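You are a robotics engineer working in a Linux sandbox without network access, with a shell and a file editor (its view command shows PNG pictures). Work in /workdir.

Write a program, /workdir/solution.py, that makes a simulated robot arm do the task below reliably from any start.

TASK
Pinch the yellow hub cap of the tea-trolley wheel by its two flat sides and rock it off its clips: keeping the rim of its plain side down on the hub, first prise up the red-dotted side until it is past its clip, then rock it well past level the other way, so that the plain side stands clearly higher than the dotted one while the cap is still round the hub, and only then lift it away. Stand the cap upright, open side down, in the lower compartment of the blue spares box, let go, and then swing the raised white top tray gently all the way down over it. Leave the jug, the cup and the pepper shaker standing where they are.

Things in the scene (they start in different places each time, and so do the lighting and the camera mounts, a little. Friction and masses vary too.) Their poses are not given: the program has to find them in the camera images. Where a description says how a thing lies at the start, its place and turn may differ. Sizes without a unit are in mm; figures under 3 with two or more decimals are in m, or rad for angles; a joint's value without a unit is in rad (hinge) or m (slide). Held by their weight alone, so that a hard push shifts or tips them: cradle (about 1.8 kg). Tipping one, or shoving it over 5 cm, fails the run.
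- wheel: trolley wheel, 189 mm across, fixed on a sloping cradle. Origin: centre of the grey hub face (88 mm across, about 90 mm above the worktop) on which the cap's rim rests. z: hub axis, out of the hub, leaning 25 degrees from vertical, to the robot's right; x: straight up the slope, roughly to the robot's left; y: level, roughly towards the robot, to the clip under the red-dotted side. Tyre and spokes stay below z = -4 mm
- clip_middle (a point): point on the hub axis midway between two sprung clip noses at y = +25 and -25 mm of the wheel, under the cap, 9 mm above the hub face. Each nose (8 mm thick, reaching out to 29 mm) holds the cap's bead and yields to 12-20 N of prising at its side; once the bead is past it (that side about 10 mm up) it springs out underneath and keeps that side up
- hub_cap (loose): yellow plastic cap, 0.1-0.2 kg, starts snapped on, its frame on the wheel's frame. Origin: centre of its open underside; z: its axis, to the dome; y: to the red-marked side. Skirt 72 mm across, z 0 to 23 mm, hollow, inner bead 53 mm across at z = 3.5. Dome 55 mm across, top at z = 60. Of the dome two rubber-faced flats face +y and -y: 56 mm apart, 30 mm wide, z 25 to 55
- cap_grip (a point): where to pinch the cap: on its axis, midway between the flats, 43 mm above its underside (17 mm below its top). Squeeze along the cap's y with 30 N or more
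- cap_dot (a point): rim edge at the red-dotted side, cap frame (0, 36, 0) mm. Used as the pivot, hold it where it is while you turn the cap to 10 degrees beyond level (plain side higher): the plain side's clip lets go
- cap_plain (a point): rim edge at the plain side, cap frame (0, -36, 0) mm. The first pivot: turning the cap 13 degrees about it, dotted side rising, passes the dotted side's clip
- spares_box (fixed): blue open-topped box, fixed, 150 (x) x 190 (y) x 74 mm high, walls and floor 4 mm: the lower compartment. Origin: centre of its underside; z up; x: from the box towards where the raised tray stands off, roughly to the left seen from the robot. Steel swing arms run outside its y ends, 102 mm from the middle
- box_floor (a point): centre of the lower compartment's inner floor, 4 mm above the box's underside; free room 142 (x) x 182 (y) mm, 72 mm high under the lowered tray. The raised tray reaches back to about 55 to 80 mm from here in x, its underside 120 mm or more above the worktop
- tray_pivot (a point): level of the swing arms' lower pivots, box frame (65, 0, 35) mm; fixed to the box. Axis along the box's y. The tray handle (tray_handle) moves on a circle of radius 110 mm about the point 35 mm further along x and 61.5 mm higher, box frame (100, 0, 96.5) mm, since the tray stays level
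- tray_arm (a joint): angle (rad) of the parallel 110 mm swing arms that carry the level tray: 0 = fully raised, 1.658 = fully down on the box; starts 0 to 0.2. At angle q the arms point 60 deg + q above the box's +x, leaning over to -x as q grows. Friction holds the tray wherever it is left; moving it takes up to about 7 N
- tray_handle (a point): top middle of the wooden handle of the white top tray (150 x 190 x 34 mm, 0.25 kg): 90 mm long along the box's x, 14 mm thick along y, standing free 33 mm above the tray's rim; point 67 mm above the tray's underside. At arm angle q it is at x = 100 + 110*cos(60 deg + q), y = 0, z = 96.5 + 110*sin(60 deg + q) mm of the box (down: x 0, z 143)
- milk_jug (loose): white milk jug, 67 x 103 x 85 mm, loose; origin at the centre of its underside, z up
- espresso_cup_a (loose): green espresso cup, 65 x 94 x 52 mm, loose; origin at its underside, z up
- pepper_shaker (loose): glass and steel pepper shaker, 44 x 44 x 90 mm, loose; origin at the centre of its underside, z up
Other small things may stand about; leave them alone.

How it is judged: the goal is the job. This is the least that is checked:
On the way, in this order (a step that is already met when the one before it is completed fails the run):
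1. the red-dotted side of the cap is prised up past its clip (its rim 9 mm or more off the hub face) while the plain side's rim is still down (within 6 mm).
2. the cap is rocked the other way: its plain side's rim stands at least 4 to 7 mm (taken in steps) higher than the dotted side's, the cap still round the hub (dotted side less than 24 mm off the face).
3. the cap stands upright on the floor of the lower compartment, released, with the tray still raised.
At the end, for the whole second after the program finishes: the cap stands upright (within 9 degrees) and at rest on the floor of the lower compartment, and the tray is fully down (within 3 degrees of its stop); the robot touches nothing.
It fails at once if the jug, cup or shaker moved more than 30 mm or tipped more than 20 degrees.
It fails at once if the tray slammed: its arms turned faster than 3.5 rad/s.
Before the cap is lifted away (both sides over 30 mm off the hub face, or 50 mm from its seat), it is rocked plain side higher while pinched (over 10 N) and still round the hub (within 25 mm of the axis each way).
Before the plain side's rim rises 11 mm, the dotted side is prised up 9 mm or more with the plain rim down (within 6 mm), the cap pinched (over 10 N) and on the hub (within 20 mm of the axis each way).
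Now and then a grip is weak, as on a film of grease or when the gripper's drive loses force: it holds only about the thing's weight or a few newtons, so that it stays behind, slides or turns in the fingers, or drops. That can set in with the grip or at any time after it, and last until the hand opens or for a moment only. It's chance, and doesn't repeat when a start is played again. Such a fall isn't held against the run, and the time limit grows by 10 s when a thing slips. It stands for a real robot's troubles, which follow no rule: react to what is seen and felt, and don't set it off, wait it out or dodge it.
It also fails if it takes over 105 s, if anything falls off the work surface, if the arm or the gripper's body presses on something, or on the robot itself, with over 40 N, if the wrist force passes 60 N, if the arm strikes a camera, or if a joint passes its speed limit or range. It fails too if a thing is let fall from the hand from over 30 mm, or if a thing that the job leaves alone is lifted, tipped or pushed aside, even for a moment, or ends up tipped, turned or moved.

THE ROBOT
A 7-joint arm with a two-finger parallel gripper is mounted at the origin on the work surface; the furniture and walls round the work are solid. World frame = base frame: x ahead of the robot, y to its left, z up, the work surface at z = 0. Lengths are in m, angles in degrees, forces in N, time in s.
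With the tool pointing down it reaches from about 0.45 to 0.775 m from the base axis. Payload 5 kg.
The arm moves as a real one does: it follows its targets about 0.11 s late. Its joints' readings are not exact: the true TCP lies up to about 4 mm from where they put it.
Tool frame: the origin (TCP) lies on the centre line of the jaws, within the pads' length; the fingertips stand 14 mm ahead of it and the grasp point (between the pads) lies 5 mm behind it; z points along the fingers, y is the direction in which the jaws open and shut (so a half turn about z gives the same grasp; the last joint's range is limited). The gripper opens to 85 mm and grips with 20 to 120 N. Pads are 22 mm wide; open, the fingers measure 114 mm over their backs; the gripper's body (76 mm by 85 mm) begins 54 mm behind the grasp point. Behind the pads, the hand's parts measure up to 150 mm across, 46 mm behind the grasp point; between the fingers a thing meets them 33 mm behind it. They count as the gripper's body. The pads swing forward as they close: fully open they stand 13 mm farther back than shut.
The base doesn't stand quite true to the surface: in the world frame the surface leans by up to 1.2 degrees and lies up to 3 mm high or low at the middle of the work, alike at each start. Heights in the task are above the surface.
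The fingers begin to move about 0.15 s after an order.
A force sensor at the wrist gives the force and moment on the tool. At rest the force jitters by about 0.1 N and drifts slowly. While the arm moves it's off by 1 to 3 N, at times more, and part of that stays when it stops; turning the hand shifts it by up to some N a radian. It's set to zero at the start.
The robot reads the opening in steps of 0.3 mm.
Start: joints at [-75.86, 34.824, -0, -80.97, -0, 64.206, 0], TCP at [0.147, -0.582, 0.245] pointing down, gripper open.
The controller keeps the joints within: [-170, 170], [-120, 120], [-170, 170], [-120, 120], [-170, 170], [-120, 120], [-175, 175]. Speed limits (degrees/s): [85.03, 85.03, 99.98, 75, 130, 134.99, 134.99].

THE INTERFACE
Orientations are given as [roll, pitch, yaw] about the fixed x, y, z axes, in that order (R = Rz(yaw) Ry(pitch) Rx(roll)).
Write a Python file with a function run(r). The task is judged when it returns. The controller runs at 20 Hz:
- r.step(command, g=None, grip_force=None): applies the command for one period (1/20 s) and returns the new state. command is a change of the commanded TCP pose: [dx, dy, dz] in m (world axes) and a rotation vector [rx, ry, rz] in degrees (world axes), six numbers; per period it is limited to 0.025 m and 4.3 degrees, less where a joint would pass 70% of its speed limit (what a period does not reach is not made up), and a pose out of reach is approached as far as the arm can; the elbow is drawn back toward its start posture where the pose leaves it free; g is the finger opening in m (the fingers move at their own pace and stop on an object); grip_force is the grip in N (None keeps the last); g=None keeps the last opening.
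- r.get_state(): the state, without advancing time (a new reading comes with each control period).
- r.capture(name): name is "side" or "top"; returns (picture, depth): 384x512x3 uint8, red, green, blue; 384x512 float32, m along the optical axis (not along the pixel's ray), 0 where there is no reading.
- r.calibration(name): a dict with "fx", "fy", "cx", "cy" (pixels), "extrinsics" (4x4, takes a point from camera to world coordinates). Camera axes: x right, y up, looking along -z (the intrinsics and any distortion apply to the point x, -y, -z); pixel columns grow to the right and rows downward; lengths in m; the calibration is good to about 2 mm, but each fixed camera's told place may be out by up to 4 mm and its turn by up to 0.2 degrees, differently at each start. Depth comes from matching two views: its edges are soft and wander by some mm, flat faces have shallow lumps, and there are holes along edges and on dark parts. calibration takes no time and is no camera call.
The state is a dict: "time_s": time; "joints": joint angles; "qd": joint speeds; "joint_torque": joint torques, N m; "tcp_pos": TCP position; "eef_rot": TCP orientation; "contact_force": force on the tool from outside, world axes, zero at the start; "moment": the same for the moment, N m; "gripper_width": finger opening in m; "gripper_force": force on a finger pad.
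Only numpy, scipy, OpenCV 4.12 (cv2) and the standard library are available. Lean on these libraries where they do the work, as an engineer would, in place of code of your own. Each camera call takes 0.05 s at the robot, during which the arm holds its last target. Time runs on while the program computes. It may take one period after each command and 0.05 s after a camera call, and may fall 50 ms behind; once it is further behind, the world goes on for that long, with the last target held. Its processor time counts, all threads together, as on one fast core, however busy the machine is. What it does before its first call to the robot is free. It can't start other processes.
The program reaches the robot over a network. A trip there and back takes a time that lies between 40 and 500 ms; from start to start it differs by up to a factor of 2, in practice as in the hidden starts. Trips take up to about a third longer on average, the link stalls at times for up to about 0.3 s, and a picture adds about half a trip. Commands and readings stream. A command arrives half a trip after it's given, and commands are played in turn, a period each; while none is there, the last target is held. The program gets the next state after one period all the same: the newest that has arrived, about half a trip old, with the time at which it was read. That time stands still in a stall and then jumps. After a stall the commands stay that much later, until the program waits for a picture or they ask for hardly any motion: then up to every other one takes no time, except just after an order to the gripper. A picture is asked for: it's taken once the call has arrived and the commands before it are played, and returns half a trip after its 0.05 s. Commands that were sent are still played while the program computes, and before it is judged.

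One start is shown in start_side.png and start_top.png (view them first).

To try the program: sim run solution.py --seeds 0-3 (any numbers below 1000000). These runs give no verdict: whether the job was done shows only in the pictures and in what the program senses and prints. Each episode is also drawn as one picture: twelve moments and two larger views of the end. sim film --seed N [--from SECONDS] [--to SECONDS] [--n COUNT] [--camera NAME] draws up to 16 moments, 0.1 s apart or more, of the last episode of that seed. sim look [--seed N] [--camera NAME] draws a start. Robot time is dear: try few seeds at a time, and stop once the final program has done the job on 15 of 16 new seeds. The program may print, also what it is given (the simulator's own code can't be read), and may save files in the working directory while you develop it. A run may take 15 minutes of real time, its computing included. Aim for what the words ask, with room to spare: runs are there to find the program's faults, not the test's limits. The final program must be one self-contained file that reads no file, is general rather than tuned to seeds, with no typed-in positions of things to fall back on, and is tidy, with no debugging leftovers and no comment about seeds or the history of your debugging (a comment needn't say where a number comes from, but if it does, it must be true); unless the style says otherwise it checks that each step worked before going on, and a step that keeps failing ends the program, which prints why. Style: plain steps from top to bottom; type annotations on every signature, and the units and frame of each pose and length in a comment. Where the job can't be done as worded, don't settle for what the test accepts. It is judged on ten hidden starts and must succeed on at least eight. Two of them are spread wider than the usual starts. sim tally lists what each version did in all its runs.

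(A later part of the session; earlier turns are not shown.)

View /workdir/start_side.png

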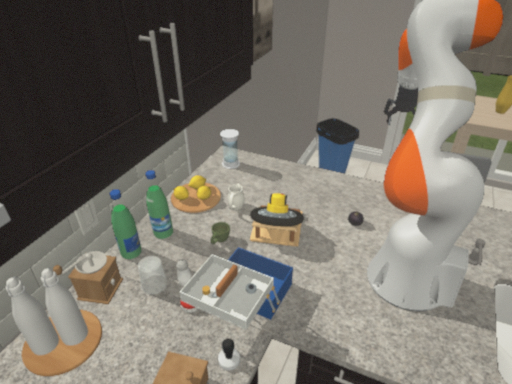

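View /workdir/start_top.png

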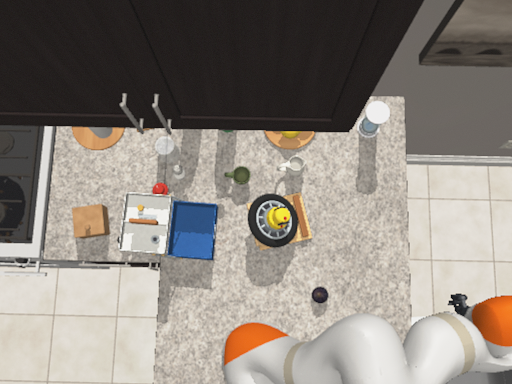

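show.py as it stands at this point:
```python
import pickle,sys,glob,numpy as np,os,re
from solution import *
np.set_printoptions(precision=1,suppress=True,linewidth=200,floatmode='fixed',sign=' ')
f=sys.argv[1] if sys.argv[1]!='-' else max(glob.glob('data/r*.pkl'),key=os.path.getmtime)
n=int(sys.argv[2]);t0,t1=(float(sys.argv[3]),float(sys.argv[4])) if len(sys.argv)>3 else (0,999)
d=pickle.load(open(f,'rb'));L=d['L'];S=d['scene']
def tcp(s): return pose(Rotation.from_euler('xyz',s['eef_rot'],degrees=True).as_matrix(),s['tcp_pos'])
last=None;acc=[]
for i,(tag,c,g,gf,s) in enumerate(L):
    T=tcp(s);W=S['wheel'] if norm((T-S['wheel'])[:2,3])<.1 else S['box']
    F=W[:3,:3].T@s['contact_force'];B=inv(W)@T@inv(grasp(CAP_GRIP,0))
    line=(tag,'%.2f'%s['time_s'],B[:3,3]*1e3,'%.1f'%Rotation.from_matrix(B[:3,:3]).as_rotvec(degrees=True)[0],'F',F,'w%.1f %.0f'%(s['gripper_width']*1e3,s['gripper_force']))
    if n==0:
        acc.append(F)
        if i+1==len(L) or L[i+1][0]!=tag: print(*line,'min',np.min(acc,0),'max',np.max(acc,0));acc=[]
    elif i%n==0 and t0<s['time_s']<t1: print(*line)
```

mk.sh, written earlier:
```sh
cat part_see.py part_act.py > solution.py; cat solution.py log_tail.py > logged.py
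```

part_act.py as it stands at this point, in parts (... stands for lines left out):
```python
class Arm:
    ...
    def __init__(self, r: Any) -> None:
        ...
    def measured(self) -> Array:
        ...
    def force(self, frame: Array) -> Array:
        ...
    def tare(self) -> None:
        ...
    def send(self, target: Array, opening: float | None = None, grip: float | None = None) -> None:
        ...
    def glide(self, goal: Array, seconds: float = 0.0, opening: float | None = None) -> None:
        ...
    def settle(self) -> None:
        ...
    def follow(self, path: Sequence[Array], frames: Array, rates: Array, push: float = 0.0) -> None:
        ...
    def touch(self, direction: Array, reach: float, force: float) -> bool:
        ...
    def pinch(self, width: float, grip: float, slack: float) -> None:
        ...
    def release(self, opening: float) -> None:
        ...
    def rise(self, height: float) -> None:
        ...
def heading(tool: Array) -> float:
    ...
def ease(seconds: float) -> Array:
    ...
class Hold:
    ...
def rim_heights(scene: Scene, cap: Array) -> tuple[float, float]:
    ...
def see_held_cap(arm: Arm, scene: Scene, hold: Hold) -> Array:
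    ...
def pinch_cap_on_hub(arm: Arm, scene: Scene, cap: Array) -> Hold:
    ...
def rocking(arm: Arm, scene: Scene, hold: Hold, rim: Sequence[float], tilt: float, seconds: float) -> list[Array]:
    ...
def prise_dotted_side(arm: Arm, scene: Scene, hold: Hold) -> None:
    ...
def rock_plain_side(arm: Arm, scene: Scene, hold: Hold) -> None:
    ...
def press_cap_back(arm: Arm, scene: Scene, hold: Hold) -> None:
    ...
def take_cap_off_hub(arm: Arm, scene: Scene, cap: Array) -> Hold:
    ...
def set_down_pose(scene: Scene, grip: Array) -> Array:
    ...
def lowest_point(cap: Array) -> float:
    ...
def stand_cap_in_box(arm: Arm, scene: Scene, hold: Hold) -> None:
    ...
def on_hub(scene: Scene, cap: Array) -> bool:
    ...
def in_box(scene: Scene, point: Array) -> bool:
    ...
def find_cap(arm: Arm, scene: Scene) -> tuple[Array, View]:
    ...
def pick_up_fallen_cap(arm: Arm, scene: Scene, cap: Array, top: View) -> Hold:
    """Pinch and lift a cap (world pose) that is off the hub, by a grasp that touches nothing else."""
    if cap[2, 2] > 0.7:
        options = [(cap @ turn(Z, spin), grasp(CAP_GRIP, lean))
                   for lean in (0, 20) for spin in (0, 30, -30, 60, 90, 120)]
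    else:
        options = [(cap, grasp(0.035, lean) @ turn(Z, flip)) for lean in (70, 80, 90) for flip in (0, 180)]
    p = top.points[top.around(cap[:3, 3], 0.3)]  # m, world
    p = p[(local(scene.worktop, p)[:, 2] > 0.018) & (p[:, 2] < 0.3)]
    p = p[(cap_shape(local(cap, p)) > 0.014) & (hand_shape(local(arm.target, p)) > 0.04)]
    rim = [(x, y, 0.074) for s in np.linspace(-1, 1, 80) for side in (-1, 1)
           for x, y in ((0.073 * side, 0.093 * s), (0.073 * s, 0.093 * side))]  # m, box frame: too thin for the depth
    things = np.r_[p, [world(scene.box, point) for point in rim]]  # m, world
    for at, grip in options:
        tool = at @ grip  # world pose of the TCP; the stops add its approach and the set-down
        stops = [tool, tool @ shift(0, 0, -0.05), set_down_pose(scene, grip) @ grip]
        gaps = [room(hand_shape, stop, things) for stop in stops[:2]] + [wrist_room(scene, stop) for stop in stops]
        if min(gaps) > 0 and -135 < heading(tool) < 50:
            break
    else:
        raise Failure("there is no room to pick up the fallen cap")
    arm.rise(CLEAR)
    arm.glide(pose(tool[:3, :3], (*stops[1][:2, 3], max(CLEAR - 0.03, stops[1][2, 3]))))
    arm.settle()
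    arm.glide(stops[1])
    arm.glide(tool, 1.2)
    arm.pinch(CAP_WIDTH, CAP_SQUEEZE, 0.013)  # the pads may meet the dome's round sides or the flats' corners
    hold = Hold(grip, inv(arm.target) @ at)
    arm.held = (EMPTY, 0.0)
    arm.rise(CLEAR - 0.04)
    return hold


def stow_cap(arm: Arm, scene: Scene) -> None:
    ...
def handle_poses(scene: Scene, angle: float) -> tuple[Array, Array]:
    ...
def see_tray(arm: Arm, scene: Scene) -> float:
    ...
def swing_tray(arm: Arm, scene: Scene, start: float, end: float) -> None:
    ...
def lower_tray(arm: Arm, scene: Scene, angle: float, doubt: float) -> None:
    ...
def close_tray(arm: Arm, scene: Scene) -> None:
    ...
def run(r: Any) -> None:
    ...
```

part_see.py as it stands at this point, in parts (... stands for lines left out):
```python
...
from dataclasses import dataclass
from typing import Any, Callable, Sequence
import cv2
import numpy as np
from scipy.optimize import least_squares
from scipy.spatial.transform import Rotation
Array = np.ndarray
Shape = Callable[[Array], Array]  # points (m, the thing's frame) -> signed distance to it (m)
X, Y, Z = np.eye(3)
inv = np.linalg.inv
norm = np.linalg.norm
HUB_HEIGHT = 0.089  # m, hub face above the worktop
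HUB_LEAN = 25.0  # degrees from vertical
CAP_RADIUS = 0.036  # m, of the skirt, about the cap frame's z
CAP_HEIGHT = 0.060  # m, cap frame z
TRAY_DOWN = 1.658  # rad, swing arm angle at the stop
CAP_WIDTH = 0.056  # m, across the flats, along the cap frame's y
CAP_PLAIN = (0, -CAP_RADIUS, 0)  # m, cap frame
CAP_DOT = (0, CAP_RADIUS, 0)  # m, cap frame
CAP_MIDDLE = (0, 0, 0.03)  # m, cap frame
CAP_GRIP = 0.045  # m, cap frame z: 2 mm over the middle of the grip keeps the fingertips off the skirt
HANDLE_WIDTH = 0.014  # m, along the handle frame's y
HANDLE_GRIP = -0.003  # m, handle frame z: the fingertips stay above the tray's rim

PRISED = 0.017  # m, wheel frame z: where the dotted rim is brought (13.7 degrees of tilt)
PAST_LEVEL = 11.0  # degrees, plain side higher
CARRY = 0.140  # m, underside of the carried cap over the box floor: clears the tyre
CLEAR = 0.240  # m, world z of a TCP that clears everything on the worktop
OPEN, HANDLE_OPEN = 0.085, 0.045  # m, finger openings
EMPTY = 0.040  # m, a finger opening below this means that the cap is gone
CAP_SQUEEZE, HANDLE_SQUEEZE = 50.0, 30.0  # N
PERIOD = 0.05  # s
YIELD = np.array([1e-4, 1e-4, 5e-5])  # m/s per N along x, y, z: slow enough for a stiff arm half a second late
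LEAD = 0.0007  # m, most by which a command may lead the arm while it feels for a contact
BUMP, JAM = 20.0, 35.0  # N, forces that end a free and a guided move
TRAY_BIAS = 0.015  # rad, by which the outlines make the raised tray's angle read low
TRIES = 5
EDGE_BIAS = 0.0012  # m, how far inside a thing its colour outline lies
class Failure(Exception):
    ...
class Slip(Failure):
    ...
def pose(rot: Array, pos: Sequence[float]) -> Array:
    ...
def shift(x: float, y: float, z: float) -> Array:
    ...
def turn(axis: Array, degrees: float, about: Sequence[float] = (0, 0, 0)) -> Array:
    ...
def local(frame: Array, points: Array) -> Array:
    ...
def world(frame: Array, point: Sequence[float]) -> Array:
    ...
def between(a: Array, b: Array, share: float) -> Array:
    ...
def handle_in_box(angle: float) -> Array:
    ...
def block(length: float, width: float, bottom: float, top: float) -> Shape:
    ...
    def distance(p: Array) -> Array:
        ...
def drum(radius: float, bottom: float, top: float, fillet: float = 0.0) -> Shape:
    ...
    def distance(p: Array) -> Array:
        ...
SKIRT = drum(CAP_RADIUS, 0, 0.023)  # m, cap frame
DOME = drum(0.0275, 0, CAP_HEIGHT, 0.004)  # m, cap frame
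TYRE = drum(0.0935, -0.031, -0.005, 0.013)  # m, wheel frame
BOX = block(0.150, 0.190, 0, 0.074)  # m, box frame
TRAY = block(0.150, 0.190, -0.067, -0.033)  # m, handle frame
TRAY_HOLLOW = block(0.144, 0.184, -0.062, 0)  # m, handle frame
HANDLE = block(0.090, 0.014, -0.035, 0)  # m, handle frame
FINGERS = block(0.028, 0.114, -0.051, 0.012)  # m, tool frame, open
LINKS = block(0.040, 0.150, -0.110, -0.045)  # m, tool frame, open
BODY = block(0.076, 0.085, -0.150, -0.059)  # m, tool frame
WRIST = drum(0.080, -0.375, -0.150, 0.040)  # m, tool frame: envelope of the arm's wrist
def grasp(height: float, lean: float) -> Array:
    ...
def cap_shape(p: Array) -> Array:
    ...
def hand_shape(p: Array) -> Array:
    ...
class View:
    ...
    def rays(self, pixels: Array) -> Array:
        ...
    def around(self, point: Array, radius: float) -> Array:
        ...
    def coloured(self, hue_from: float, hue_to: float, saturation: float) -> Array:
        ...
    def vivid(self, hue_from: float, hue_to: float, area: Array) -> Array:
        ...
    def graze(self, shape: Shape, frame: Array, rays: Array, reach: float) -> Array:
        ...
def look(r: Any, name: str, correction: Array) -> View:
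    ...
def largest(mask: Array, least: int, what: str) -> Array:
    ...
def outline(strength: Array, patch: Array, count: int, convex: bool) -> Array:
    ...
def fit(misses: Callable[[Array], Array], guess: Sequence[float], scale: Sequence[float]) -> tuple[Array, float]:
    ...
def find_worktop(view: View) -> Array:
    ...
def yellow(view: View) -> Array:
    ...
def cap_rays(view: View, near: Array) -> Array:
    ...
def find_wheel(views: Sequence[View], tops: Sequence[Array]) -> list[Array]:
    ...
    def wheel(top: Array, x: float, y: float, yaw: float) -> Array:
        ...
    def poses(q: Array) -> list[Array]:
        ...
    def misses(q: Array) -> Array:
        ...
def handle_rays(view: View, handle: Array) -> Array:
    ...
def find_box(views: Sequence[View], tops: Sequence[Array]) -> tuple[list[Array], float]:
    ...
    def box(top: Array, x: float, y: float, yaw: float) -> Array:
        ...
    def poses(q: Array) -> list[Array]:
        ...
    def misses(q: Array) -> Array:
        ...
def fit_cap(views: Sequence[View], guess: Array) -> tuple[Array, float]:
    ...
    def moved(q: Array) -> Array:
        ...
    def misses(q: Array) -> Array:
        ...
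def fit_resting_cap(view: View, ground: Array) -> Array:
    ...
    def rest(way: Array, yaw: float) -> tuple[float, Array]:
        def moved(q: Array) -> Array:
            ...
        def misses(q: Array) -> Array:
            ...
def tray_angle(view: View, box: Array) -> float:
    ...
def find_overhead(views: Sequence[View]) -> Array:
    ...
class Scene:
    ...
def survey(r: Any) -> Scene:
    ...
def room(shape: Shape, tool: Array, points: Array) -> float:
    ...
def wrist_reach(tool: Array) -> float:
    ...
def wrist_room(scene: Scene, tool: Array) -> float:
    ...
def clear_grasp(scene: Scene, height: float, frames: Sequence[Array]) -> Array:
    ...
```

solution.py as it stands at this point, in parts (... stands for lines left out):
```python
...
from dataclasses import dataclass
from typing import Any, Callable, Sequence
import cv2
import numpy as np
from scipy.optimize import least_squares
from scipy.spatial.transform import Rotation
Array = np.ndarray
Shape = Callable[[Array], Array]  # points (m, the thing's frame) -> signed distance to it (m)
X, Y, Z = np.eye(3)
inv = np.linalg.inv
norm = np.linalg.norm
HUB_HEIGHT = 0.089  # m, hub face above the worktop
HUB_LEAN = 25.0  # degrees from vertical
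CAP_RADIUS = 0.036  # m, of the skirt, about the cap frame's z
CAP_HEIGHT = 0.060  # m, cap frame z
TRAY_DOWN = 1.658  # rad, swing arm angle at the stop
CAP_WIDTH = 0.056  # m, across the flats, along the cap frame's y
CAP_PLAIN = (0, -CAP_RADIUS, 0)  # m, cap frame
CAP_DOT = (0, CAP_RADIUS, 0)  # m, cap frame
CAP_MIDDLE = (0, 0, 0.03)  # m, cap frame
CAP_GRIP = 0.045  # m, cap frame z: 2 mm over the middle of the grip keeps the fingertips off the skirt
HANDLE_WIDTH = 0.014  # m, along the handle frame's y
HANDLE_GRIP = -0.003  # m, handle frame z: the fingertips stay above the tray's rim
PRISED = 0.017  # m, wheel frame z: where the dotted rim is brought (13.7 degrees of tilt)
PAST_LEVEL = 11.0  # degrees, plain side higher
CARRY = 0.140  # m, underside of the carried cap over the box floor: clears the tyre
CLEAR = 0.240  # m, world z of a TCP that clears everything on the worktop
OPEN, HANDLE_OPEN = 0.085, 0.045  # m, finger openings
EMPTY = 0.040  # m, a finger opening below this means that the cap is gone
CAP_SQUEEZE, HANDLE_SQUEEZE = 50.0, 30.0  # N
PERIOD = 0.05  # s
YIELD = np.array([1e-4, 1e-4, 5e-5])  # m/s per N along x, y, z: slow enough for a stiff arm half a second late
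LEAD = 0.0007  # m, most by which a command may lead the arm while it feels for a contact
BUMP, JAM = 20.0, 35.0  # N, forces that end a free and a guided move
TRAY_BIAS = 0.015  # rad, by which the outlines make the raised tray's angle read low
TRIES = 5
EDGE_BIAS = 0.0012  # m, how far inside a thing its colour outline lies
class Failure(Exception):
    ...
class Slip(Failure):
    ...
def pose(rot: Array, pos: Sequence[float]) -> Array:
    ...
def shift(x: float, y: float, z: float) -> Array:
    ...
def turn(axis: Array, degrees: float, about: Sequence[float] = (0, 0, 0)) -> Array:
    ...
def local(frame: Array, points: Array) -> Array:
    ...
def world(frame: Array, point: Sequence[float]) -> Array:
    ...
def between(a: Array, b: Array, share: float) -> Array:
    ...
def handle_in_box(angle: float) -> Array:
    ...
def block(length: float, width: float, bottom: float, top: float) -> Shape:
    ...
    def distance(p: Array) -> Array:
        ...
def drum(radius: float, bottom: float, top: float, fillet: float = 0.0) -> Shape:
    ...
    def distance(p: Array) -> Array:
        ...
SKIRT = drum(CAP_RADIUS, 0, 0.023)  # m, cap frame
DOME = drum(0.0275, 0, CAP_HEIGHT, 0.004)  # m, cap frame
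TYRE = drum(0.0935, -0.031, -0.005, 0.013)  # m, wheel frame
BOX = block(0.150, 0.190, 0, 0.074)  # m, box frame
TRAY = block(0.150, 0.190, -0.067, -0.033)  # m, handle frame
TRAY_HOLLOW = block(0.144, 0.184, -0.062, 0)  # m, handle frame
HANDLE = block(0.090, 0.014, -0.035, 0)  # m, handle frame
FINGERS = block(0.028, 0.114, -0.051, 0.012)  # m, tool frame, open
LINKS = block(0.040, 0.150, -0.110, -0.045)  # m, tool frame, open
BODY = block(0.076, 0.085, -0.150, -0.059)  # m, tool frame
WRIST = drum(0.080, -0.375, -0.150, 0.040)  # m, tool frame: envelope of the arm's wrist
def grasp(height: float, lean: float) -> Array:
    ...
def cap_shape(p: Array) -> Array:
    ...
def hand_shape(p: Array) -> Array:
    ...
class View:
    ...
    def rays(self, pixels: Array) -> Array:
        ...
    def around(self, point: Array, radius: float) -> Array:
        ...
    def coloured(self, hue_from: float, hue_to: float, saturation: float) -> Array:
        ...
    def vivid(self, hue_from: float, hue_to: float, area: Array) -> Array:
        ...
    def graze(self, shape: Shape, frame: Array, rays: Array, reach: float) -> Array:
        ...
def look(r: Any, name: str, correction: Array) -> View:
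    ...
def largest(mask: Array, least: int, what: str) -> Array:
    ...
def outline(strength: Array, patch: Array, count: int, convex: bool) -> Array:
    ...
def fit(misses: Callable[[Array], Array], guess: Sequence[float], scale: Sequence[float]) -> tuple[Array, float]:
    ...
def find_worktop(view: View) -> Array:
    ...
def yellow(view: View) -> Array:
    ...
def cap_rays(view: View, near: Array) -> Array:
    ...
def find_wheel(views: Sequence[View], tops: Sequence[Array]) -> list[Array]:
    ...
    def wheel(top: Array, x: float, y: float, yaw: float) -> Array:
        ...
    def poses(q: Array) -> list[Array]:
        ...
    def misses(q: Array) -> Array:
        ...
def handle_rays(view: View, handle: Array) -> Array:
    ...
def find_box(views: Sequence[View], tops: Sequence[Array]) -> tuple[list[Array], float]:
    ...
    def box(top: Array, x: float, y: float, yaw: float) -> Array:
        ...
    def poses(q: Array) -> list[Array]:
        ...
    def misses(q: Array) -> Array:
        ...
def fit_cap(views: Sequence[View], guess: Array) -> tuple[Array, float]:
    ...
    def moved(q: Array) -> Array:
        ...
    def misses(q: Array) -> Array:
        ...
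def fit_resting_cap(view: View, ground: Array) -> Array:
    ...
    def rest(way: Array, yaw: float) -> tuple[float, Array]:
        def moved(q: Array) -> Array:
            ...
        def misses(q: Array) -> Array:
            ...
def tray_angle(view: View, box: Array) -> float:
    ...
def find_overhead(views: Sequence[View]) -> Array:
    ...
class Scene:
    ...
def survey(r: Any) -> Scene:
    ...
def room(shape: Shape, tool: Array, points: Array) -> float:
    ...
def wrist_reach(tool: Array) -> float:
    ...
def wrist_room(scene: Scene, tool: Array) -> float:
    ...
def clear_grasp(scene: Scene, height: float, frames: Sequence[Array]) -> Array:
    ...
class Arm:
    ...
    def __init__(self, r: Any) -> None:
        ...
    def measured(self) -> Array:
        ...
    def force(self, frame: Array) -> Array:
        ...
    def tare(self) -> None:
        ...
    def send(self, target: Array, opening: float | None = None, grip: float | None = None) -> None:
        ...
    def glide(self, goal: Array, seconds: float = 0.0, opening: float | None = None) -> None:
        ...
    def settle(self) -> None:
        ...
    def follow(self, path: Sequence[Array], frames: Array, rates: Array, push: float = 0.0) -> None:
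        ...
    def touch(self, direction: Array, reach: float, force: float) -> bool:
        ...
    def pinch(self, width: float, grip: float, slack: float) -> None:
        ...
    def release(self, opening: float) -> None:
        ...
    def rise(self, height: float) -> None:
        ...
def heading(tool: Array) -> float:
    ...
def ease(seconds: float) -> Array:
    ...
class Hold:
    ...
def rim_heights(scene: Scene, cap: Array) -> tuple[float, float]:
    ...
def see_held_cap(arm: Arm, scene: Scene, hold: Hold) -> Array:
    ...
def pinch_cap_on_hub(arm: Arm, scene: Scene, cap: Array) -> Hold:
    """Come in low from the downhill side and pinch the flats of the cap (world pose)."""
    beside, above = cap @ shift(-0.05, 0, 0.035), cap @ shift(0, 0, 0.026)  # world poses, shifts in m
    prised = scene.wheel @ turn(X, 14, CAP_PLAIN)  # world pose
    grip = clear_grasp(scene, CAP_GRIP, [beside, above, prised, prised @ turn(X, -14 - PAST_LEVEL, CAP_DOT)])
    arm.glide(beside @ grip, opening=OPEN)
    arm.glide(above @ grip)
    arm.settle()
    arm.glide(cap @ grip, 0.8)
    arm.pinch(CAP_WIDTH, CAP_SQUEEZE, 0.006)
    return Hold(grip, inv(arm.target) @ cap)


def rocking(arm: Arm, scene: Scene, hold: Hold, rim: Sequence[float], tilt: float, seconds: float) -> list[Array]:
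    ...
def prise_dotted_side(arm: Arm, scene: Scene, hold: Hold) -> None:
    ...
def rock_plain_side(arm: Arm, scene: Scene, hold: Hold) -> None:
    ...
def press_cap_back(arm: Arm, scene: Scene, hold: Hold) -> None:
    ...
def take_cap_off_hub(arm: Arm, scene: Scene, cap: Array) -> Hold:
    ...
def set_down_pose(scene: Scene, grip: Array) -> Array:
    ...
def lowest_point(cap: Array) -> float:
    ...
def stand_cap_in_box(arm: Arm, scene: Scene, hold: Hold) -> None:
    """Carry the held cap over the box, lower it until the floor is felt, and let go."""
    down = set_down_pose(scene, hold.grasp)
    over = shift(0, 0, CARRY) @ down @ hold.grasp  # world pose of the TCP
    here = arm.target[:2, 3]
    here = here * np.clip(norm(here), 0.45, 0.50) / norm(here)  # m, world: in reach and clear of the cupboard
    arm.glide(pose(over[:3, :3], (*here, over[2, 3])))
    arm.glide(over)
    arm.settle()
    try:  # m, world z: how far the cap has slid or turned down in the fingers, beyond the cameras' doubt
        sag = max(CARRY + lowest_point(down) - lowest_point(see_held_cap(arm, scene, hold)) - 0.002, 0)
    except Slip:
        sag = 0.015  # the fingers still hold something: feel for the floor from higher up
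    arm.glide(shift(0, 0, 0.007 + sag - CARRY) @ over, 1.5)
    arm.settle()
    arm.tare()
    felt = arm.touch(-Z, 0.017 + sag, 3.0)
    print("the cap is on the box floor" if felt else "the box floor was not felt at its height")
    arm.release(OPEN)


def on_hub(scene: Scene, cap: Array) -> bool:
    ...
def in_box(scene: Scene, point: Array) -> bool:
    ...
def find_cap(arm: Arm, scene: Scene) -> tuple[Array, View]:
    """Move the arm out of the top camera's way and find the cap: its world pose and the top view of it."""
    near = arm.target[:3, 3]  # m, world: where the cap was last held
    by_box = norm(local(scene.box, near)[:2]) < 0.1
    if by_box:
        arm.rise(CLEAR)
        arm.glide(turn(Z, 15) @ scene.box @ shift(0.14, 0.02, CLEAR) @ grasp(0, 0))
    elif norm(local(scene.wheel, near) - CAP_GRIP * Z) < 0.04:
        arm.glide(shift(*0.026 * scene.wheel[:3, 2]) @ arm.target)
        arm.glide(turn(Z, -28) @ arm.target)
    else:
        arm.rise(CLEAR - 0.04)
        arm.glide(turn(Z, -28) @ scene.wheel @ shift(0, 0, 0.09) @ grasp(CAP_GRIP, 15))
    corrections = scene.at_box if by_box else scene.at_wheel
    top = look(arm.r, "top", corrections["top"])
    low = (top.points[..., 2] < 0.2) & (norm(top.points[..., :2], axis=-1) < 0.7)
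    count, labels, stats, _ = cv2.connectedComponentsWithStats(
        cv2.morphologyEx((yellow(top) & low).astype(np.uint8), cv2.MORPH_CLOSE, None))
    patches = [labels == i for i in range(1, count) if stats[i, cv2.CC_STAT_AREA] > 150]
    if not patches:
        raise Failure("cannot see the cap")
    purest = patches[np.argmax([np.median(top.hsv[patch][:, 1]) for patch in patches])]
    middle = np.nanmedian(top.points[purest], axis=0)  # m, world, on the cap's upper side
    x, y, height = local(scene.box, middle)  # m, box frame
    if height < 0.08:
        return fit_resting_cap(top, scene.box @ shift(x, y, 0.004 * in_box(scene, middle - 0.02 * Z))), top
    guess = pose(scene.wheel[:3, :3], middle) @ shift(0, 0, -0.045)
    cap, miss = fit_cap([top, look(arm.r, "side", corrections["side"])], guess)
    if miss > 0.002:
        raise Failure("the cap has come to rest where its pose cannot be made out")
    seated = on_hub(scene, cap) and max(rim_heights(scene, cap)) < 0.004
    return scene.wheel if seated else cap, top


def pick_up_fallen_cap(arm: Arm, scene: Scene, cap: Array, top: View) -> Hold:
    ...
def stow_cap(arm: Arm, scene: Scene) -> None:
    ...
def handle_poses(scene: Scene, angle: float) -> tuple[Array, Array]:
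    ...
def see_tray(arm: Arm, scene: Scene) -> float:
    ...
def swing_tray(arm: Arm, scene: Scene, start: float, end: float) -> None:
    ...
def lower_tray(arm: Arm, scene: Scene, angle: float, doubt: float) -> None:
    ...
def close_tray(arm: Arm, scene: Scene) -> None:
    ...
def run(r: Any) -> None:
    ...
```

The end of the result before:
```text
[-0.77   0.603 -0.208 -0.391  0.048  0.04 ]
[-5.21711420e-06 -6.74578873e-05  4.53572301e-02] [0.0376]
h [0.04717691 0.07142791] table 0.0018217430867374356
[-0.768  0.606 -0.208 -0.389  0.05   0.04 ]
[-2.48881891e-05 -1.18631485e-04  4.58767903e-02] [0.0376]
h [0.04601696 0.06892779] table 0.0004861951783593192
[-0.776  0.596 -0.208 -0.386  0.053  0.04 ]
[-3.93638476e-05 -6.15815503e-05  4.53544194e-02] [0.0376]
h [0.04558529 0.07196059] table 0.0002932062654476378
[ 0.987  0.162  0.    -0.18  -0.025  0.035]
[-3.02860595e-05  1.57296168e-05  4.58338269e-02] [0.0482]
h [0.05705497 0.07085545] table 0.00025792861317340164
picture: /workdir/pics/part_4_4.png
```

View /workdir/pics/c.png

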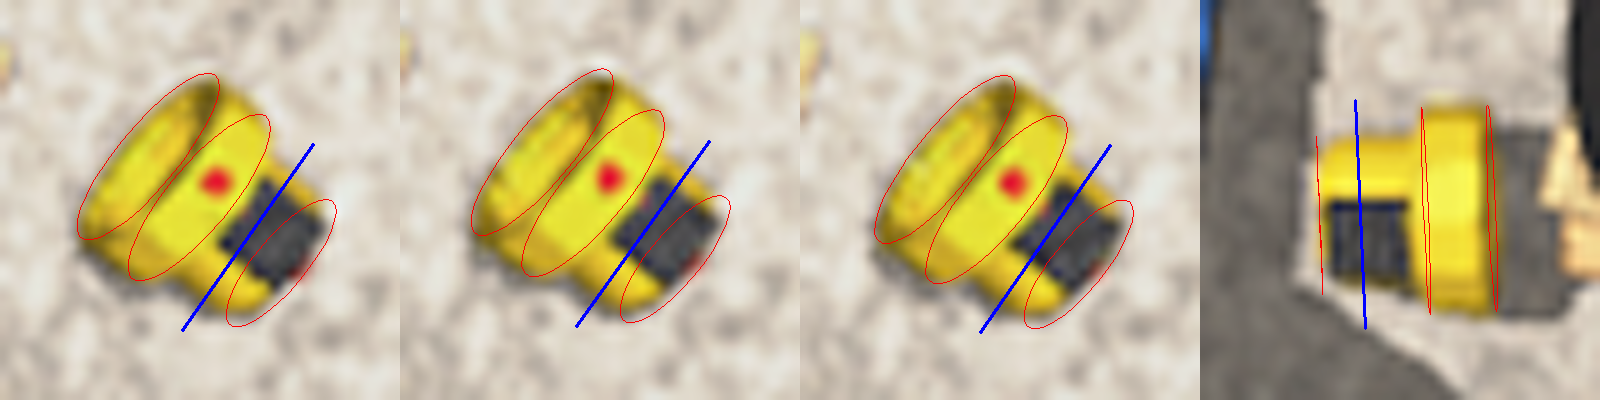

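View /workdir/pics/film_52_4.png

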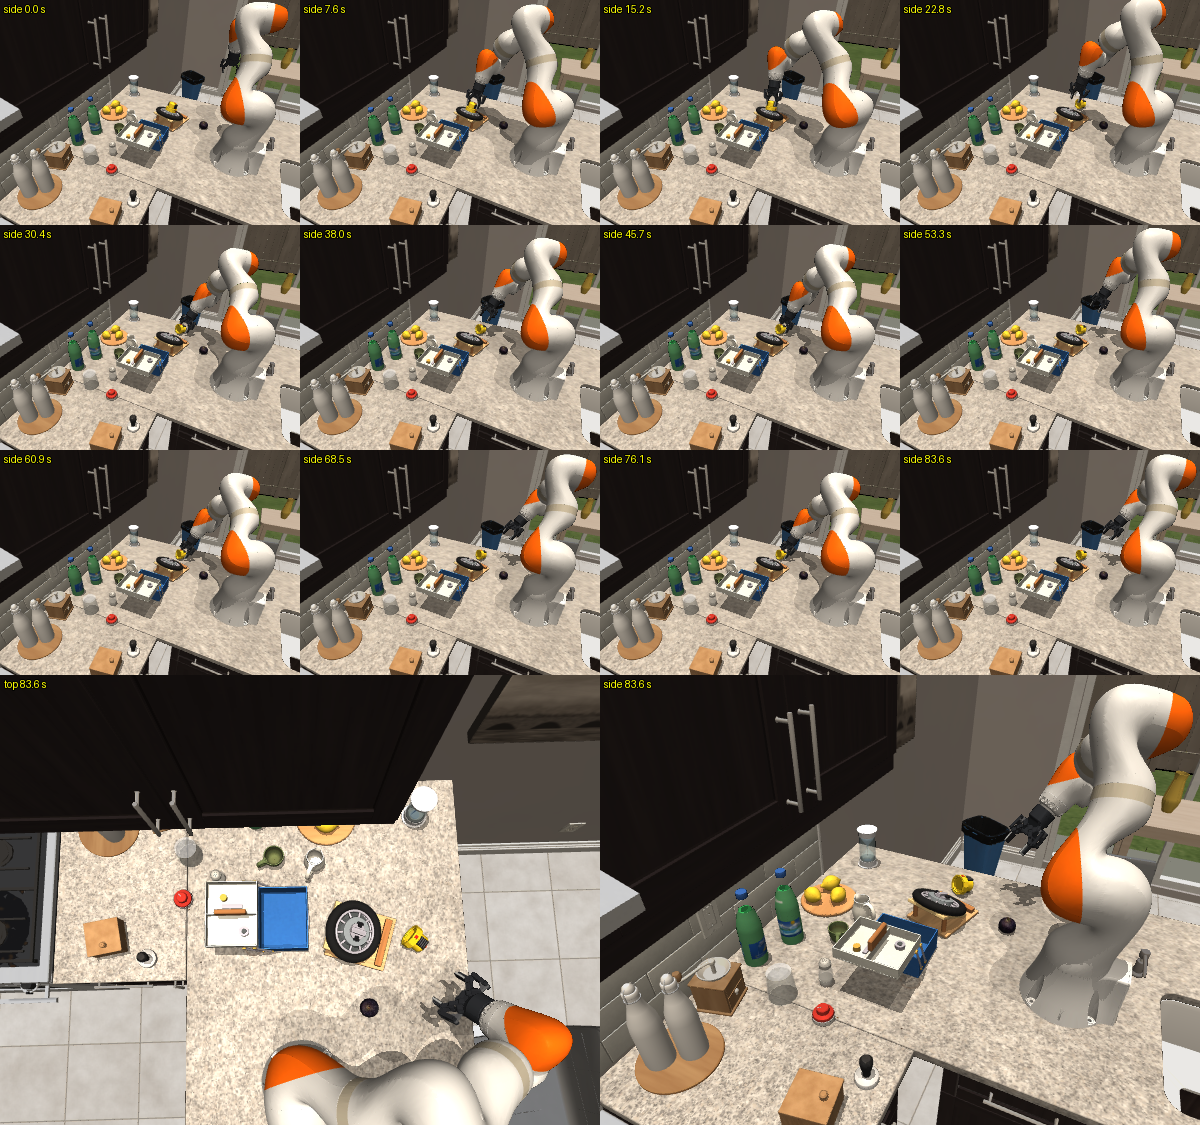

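```bash
cd /workdir; python3 - <<'E'
s=open('part_act.py').read()
a="arm.pinch(CAP_WIDTH, CAP_SQUEEZE, 0.013)  # the pads may meet the dome's round sides or the flats' corners"
assert a in s
s=s.replace(a,"arm.pinch(0.052, CAP_SQUEEZE, 0.018)  # m: the dome grips at 38 to 66 mm, depending on its spin")
open('part_act.py','w').write(s)
E
sed -i 's/^EMPTY = 0.040/EMPTY = 0.030/' part_see.py; sh mk.sh; sed "s|^INJECT=.*|INJECT=[('take_cap_o/glide',1,.075,False),('take_cap_o/glide',16,0.0,False)]|" logged.py > inj.py; sim run inj.py --seeds 4;  python3 show.py - 0 | tail -n +19 | head -20
```

```text
seed 4: ran (85.73 s, 1.09 s of it while the program computed)
  peaks (forces smoothed over 0.04 s; joint_speed as a share of its limit): {'wrist_N': 21.86, 'joint_speed': 0.7}
  printed:
    prised: plain rim 2 mm, dotted rim 16 mm off the hub
    rocked: plain rim 31 mm, dotted rim 15 mm off the hub
    inject take_cap_o/glide 1
    inject take_cap_o/glide 16
    the grip gave way; looking for the cap
    the cap is on the box floor
    done: the cap stands in the box and the tray is down
    data/r233375.pkl
seed 4 drawn, picture: /workdir/pics/film_53_4.png
1 run
pick_up_fa/glide 27.14 [-425.4  152.9  196.4] -6.8 F [ 1.6  1.2 -1.1] w85.0 0 min [ 0.4  0.2 -1.4] max [ 1.6  2.7  0.5]
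pick_up_fa/settle 27.54 [-425.8  125.2  185.4] -2.8 F [ 0.3 -0.1 -0.3] w85.0 0 min [ 0.2 -2.0 -1.2] max [ 1.7 -0.1 -0.3]
pick_up_fa/glide 29.74 [-407.7  120.1    1.3] -2.8 F [ 0.1  0.2 -0.3] w85.0 0 min [-1.0 -0.6 -2.0] max [ 1.4  1.2  1.1]
pinch/settle 30.09 [-402.4  119.3   -7.2] -2.8 F [ 0.1  0.2 -0.4] w85.0 0 min [-0.2 -0.3 -0.5] max [ 0.2  0.2 -0.1]
pick_up_fa/pinch 32.59 [-402.4  119.2   -7.3] -2.8 F [-0.6  0.9  3.7] w57.4 10 min [-0.6  0.1 -0.5] max [ 0.4  0.9  3.7]
pinch/follow 33.29 [-402.4  119.2   -7.2] -2.8 F [-0.2  0.1  0.1] w55.7 22 min [-0.9  0.1  0.1] max [-0.2  1.2  5.6]
pick_up_fa/pinch 33.34 [-402.4  119.2   -7.3] -2.8 F [-0.2  0.1  0.1] w55.7 22 min [-0.2  0.1  0.1] max [-0.2  0.1  0.1]
pinch/follow 34.44 [-402.4  119.3   -7.2] -2.8 F [-0.2  0.1 -0.2] w55.1 53 min [-0.3  0.1 -0.4] max [-0.0  0.3  0.0]
rise/glide 35.59 [-400.2  120.4  134.7] -2.8 F [ 0.8 -0.5 -0.8] w55.1 53 min [-0.6 -0.5 -3.3] max [ 1.0  1.3 -0.1]
stand_cap_/glide 42.48 [ -5.3  -3.8 169.4] 68.9 F [ 2.2 -2.6 -1.5] w55.1 53 min [-1.6 -3.2 -3.2] max [ 2.5  0.8 -0.4]
stand_cap_/settle 43.04 [  46.7    1.3  168.5] 68.9 F [ 0.7 -2.3 -1.4] w55.1 53 min [ 0.3 -3.0 -1.8] max [ 1.7 -1.9 -0.6]
stand_cap_/glide 45.11 [ 44.7   0.3  53.0] -68.9 F [ 0.8 -2.5 -1.9] w55.1 53 min [ 0.1 -3.1 -3.0] max [ 1.3 -1.4 -0.5]
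stand_cap_/settle 45.50 [ 44.5   0.2  36.1] -68.9 F [ 0.6 -2.4 -1.4] w55.1 53 min [ 0.5 -2.5 -2.4] max [ 0.9 -2.0 -1.3]
stand_cap_/touch 49.86 [44.4 -0.0 28.7] -68.9 F [-0.4 -2.0  3.6] w55.1 54 min [-0.4 -2.6 -1.5] max [ 0.6 -2.0  3.6]
stand_cap_/release 50.51 [ 44.4   0.0  28.7] -68.9 F [ 0.5 -2.4  0.2] w84.7 0 min [-0.9 -2.5 -1.2] max [ 0.6 -1.6  5.8]
rise/glide 51.66 [  46.7    1.0  173.4] -68.9 F [ 1.1 -1.6  1.3] w85.0 0 min [ 0.2 -3.2 -2.0] max [ 1.8 -1.6  1.3]
find_cap/glide 56.29 [ 229.1   47.0  199.7] -7.9 F [-0.1 -0.2 -0.6] w85.0 0 min [-1.5 -3.3 -1.2] max [ 0.9  0.3  2.4]
lower_tray/glide 58.06 [159.2 -12.1 193.4] -7.7 F [-0.0 -1.1 -0.2] w45.1 0 min [-1.2 -1.1 -1.2] max [ 1.4  1.5  0.5]
lower_tray/settle 59.55 [123.9 -34.2 190.8] -7.7 F [ 0.0 -0.1 -0.2] w45.1 0 min [-1.6 -1.0 -0.8] max [ 0.2  0.1  0.5]
settle/glide 60.26 [135.4 -17.6 187.2] -3.8 F [ 0.0  0.1 -0.1] w45.1 0 min [-0.6 -0.5 -0.6] max [ 0.6  0.4  0.2]
```

```bash
cd /workdir; python3 - <<'E'
s=open('part_act.py').read()
a="    corrections = scene.at_box if by_box"
s=s.replace(a,"    arm.settle()\n"+a)
open('part_act.py','w').write(s)
E
sh mk.sh; python3 - <<'E'
import ast
t=ast.parse(open('/workdir/solution.py').read())
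for n in ast.walk(t):
    if isinstance(n,ast.Lambda): print('lambda',n.lineno)
    if isinstance(n,ast.FunctionDef) and (n.returns is None or any(a.annotation is None and a.arg!='self' for a in n.args.args)): print(n.name)
E
sim run solution.py --seeds 100-107
```

```text
seed 100: ran (62.79 s, 0.64 s of it while the program computed)
  peaks (forces smoothed over 0.04 s; joint_speed as a share of its limit): {'wrist_N': 20.95, 'joint_speed': 0.35}
  printed:
    prised: plain rim 1 mm, dotted rim 15 mm off the hub
    rocked: plain rim 30 mm, dotted rim 15 mm off the hub
    the cap is on the box floor
    done: the cap stands in the box and the tray is down
seed 101: ran (63.48 s, 0.58 s of it while the program computed)
  peaks (forces smoothed over 0.04 s; joint_speed as a share of its limit): {'wrist_N': 25.97, 'joint_speed': 0.39}
  printed:
    prised: plain rim 1 mm, dotted rim 16 mm off the hub
    rocked: plain rim 29 mm, dotted rim 13 mm off the hub
    the cap is on the box floor
    done: the cap stands in the box and the tray is down
seed 102: ran (68.91 s, 0.63 s of it while the program computed)
  peaks (forces smoothed over 0.04 s; joint_speed as a share of its limit): {'wrist_N': 29.36, 'joint_speed': 0.36}
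  printed:
    prised: plain rim 2 mm, dotted rim 15 mm off the hub
    rocked: plain rim 31 mm, dotted rim 16 mm off the hub
    the cap is on the box floor
    done: the cap stands in the box and the tray is down
seed 103: ran (62.86 s, 0.61 s of it while the program computed)
  peaks (forces smoothed over 0.04 s; joint_speed as a share of its limit): {'wrist_N': 26.93, 'joint_speed': 0.35}
  printed:
    prised: plain rim 1 mm, dotted rim 15 mm off the hub
    rocked: plain rim 31 mm, dotted rim 17 mm off the hub
    the cap is on the box floor
    done: the cap stands in the box and the tray is down
seed 104: ran (68.63 s, 0.57 s of it while the program computed)
  peaks (forces smoothed over 0.04 s; joint_speed as a share of its limit): {'wrist_N': 22.42, 'joint_speed': 0.38}
  printed:
    prised: plain rim 3 mm, dotted rim 15 mm off the hub
    rocked: plain rim 30 mm, dotted rim 15 mm off the hub
    the cap is on the box floor
    done: the cap stands in the box and the tray is down
seed 105: ran (72.18 s, 0.65 s of it while the program computed)
  peaks (forces smoothed over 0.04 s; joint_speed as a share of its limit): {'wrist_N': 26.28, 'joint_speed': 0.35}
  printed:
    prised: plain rim 1 mm, dotted rim 14 mm off the hub
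    rocked: plain rim 31 mm, dotted rim 15 mm off the hub
    the cap is on the box floor
    done: the cap stands in the box and the tray is down
seed 106: ran (66.64 s, 0.6 s of it while the program computed)
  peaks (forces smoothed over 0.04 s; joint_speed as a share of its limit): {'wrist_N': 26.43, 'joint_speed': 0.37}
  printed:
    prised: plain rim 1 mm, dotted rim 13 mm off the hub
    rocked: plain rim 31 mm, dotted rim 15 mm off the hub
    the cap is on the box floor
    done: the cap stands in the box and the tray is down
seed 107: ran (93.92 s, 0.76 s of it while the program computed)
  peaks (forces smoothed over 0.04 s; joint_speed as a share of its limit): {'wrist_N': 27.44, 'joint_speed': 0.38}
  printed:
    the grip is weak; looking for the cap
    the grip is weak; looking for the cap
    prised: plain rim 1 mm, dotted rim 16 mm off the hub
    rocked: plain rim 31 mm, dotted rim 16 mm off the hub
    the cap is on the box floor
    done: the cap stands in the box and the tray is down
seed 100 drawn, picture: /workdir/pics/film_61_100.png
seed 101 drawn, picture: /workdir/pics/film_61_101.png
seed 102 drawn, picture: /workdir/pics/film_61_102.png
seed 103 drawn, picture: /workdir/pics/film_61_103.png
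seed 104 drawn, picture: /workdir/pics/film_61_104.png
seed 105 drawn, picture: /workdir/pics/film_61_105.png
seed 106 drawn, picture: /workdir/pics/film_61_106.png
seed 107 drawn, picture: /workdir/pics/film_61_107.png
8 run
```

```bash
cd /workdir; sim run solution.py --seeds 108-115; sim tally | tail -4; python3 - <<'E'
import cv2,glob,numpy as np
T=[]
for s in range(100,116):
    im=cv2.imread(glob.glob(f'/workdir/pics/film_*_{s}.png')[0])[675:]
    t=np.hstack([im[130:330,130:470],im[150:390,690:1000][20:220]]);cv2.putText(t,str(s),(4,16),0,.6,(0,0,255),2);T.append(t)
T+=[0*T[0]]*2
cv2.imwrite('/workdir/pics/ends.png',np.vstack([np.hstack(T[i:i+3]) for i in range(0,18,3)]))
E
```

View /workdir/pics/ends.png

```text
seed 108: ran (62.94 s, 0.6 s of it while the program computed)
  peaks (forces smoothed over 0.04 s; joint_speed as a share of its limit): {'wrist_N': 24.14, 'joint_speed': 0.36}
  printed:
    prised: plain rim 2 mm, dotted rim 15 mm off the hub
    rocked: plain rim 31 mm, dotted rim 15 mm off the hub
    the cap is on the box floor
    done: the cap stands in the box and the tray is down
seed 109: ran (60.48 s, 0.63 s of it while the program computed)
  peaks (forces smoothed over 0.04 s; joint_speed as a share of its limit): {'wrist_N': 25.05, 'joint_speed': 0.35}
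  printed:
    prised: plain rim 2 mm, dotted rim 14 mm off the hub
    rocked: plain rim 32 mm, dotted rim 15 mm off the hub
    the cap is on the box floor
    done: the cap stands in the box and the tray is down
seed 110: ran (68.38 s, 0.62 s of it while the program computed)
  peaks (forces smoothed over 0.04 s; joint_speed as a share of its limit): {'wrist_N': 28.24, 'joint_speed': 0.37}
  printed:
    prised: plain rim -0 mm, dotted rim 15 mm off the hub
    rocked: plain rim 29 mm, dotted rim 14 mm off the hub
    the cap is on the box floor
    done: the cap stands in the box and the tray is down
seed 111: ran (85.61 s, 0.64 s of it while the program computed)
  peaks (forces smoothed over 0.04 s; joint_speed as a share of its limit): {'wrist_N': 31.55, 'joint_speed': 0.39}
  printed:
    the grip is weak; looking for the cap
    prised: plain rim 0 mm, dotted rim 16 mm off the hub
    rocked: plain rim 31 mm, dotted rim 14 mm off the hub
    the cap is on the box floor
    done: the cap stands in the box and the tray is down
seed 112: ran (63.75 s, 0.6 s of it while the program computed)
  peaks (forces smoothed over 0.04 s; joint_speed as a share of its limit): {'wrist_N': 27.82, 'joint_speed': 0.39}
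  printed:
    prised: plain rim 2 mm, dotted rim 16 mm off the hub
    rocked: plain rim 31 mm, dotted rim 15 mm off the hub
    the cap is on the box floor
    done: the cap stands in the box and the tray is down
seed 113: ran (68.73 s, 0.62 s of it while the program computed)
  peaks (forces smoothed over 0.04 s; joint_speed as a share of its limit): {'wrist_N': 26.76, 'joint_speed': 0.39}
  printed:
    prised: plain rim 1 mm, dotted rim 14 mm off the hub
    rocked: plain rim 31 mm, dotted rim 15 mm off the hub
    the cap is on the box floor
    done: the cap stands in the box and the tray is down
seed 114: ran (64.73 s, 0.58 s of it while the program computed)
  peaks (forces smoothed over 0.04 s; joint_speed as a share of its limit): {'wrist_N': 25.06, 'joint_speed': 0.42}
  printed:
    prised: plain rim 2 mm, dotted rim 16 mm off the hub
    rocked: plain rim 32 mm, dotted rim 16 mm off the hub
    the cap is on the box floor
    done: the cap stands in the box and the tray is down
seed 115: ran (71.66 s, 0.61 s of it while the program computed)
  peaks (forces smoothed over 0.04 s; joint_speed as a share of its limit): {'wrist_N': 29.29, 'joint_speed': 0.35}
  printed:
    prised: plain rim 1 mm, dotted rim 16 mm off the hub
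    rocked: plain rim 33 mm, dotted rim 15 mm off the hub
    the cap is on the box floor
    done: the cap stands in the box and the tray is down
seed 108 drawn, picture: /workdir/pics/film_69_108.png
seed 109 drawn, picture: /workdir/pics/film_69_109.png
seed 110 drawn, picture: /workdir/pics/film_69_110.png
seed 111 drawn, picture: /workdir/pics/film_69_111.png
seed 112 drawn, picture: /workdir/pics/film_69_112.png
seed 113 drawn, picture: /workdir/pics/film_69_113.png
seed 114 drawn, picture: /workdir/pics/film_69_114.png
seed 115 drawn, picture: /workdir/pics/film_69_115.png
8 run
version 14, inj.py: 1 runs, on seeds 0; peak wrist force 34 N, highest fall 101 mm, largest shift of a thing to be left alone 0 mm
version 15, inj.py: 1 runs, on seeds 4; peak wrist force 11 N, highest fall 8 mm, largest shift of a thing to be left alone 0 mm
version 16, inj.py: 1 runs, on seeds 4; peak wrist force 22 N, highest fall 14 mm, largest shift of a thing to be left alone 0 mm
version 17, solution.py as it stands: 16 runs, on seeds 100-115; peak wrist force 32 N, highest fall 0 mm, largest shift of a thing to be left alone 0 mm
```

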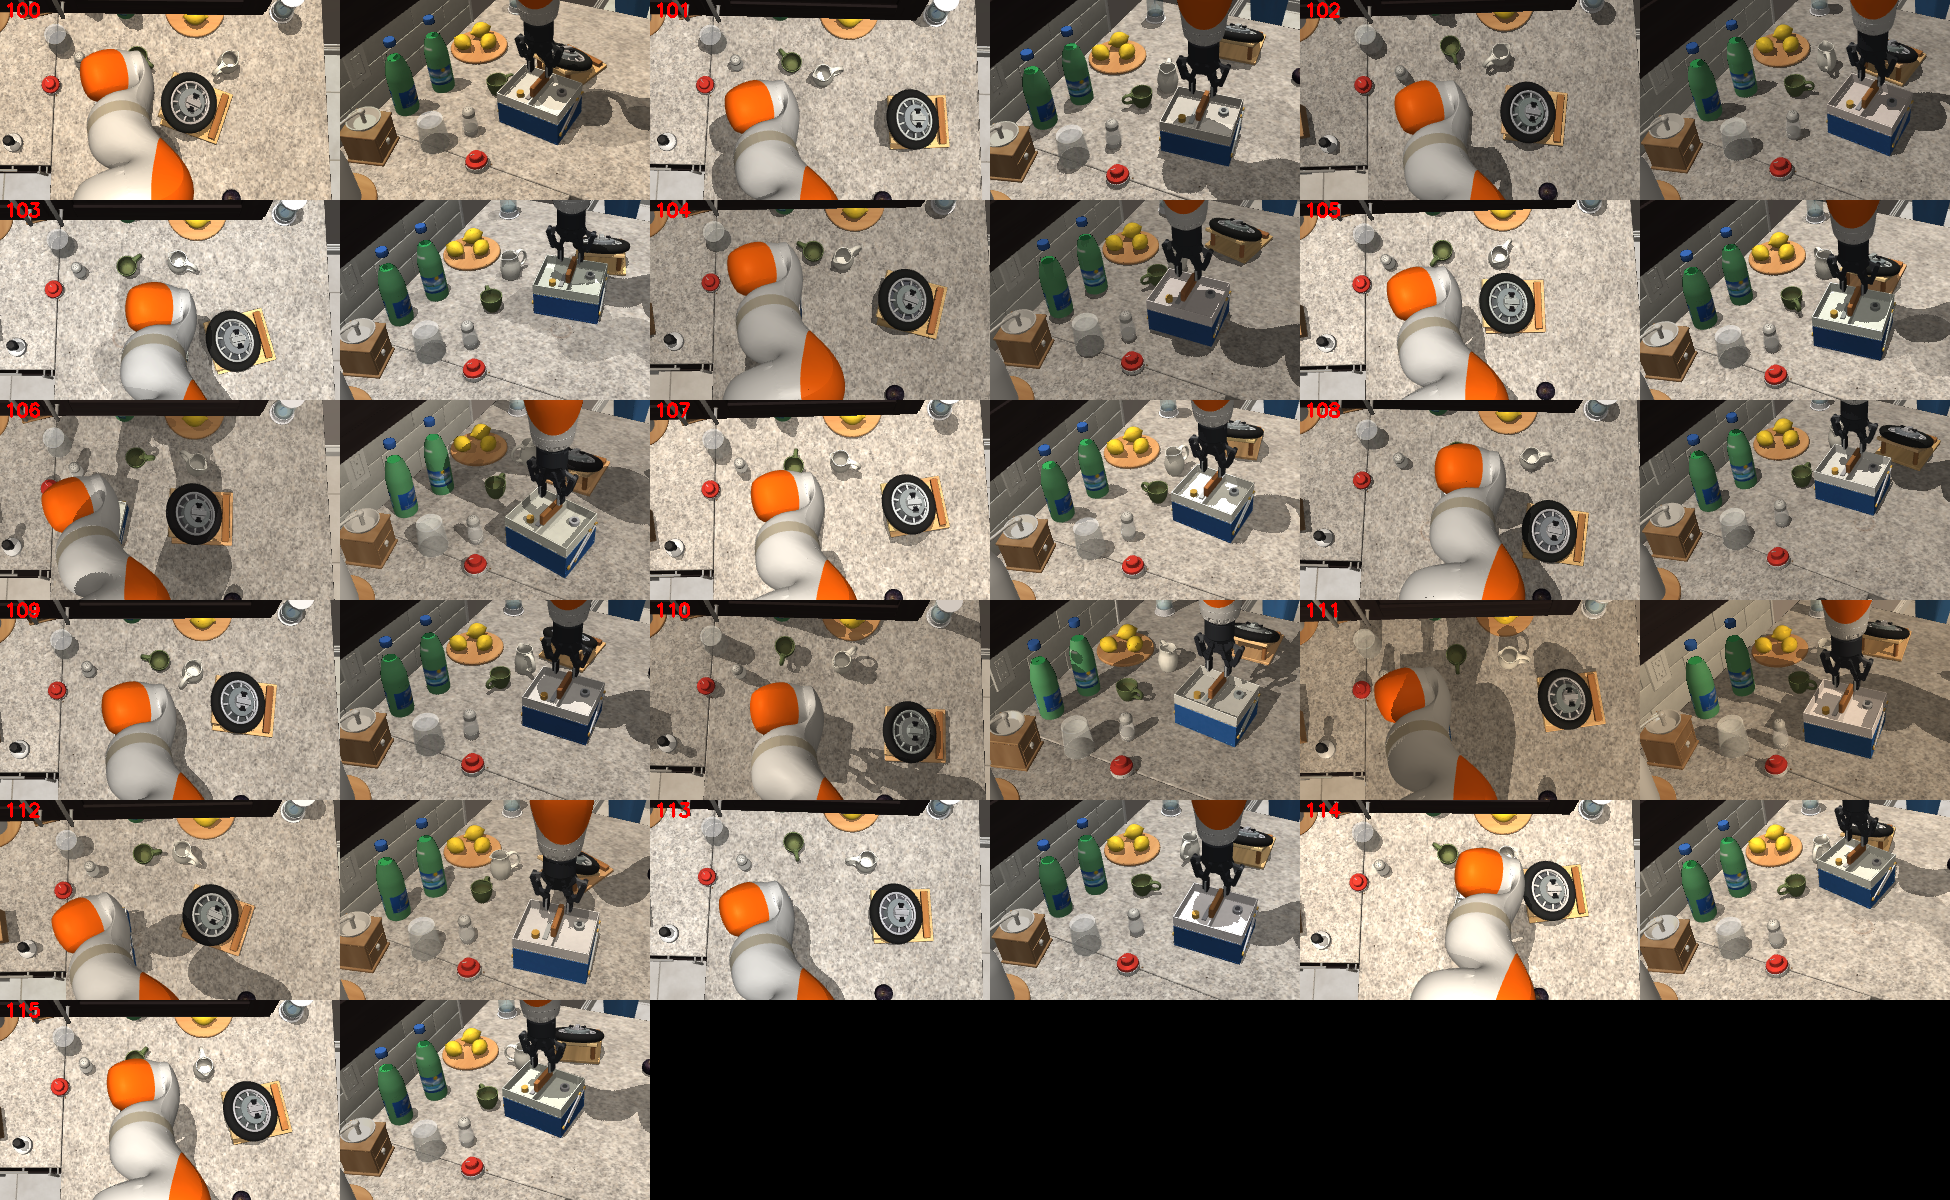

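```bash
cd /workdir; sim tally; mkdir -p dev; mv t*.py v*.py part_*.py log_tail.py logged.py inj.py exp*.py probe*.py perc.py dev.py show.py caps.py audit.py mk.sh data dev/; ls; grep -n "import\|open(" solution.py
```

```text
versions 1-5: 11 runs
version 6, logged.py: 2 runs, on seeds 0-1; peak wrist force 32 N, highest fall 0 mm, largest shift of a thing to be left alone 0 mm
version 7, inj.py: 1 runs, on seeds 4; peak wrist force 12 N, highest fall 8 mm, largest shift of a thing to be left alone 0 mm
version 8, inj.py: 1 runs, on seeds 5; peak wrist force 27 N, highest fall 0 mm, largest shift of a thing to be left alone 0 mm
version 9, inj.py: 1 runs, on seeds 2; peak wrist force 26 N, highest fall 59 mm, largest shift of a thing to be left alone 0 mm
version 10, inj.py: 1 runs, on seeds 2; peak wrist force 12 N, highest fall 51 mm, largest shift of a thing to be left alone 0 mm
version 11, logged.py: 8 runs, on seeds 10-17; peak wrist force 31 N, highest fall 0 mm, largest shift of a thing to be left alone 0 mm
version 12, probe2.py: 24 runs, on seeds 30-53; peak wrist force 0 N, highest fall 0 mm, largest shift of a thing to be left alone 0 mm
version 13, inj.py: 1 runs, on seeds 16; peak wrist force 19 N, highest fall 0 mm, largest shift of a thing to be left alone 0 mm
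version 14, inj.py: 1 runs, on seeds 0; peak wrist force 34 N, highest fall 101 mm, largest shift of a thing to be left alone 0 mm
version 15, inj.py: 1 runs, on seeds 4; peak wrist force 11 N, highest fall 8 mm, largest shift of a thing to be left alone 0 mm
version 16, inj.py: 1 runs, on seeds 4; peak wrist force 22 N, highest fall 14 mm, largest shift of a thing to be left alone 0 mm
version 17, solution.py as it stands: 16 runs, on seeds 100-115; peak wrist force 32 N, highest fall 0 mm, largest shift of a thing to be left alone 0 mm
dev
pics
solution.py
start_side.png
start_top.png
7:from dataclasses import dataclass
8:from typing import Any, Callable, Sequence
10:import cv2
11:import numpy as np
12:from scipy.optimize import least_squares
13:from scipy.spatial.transform import Rotation
```

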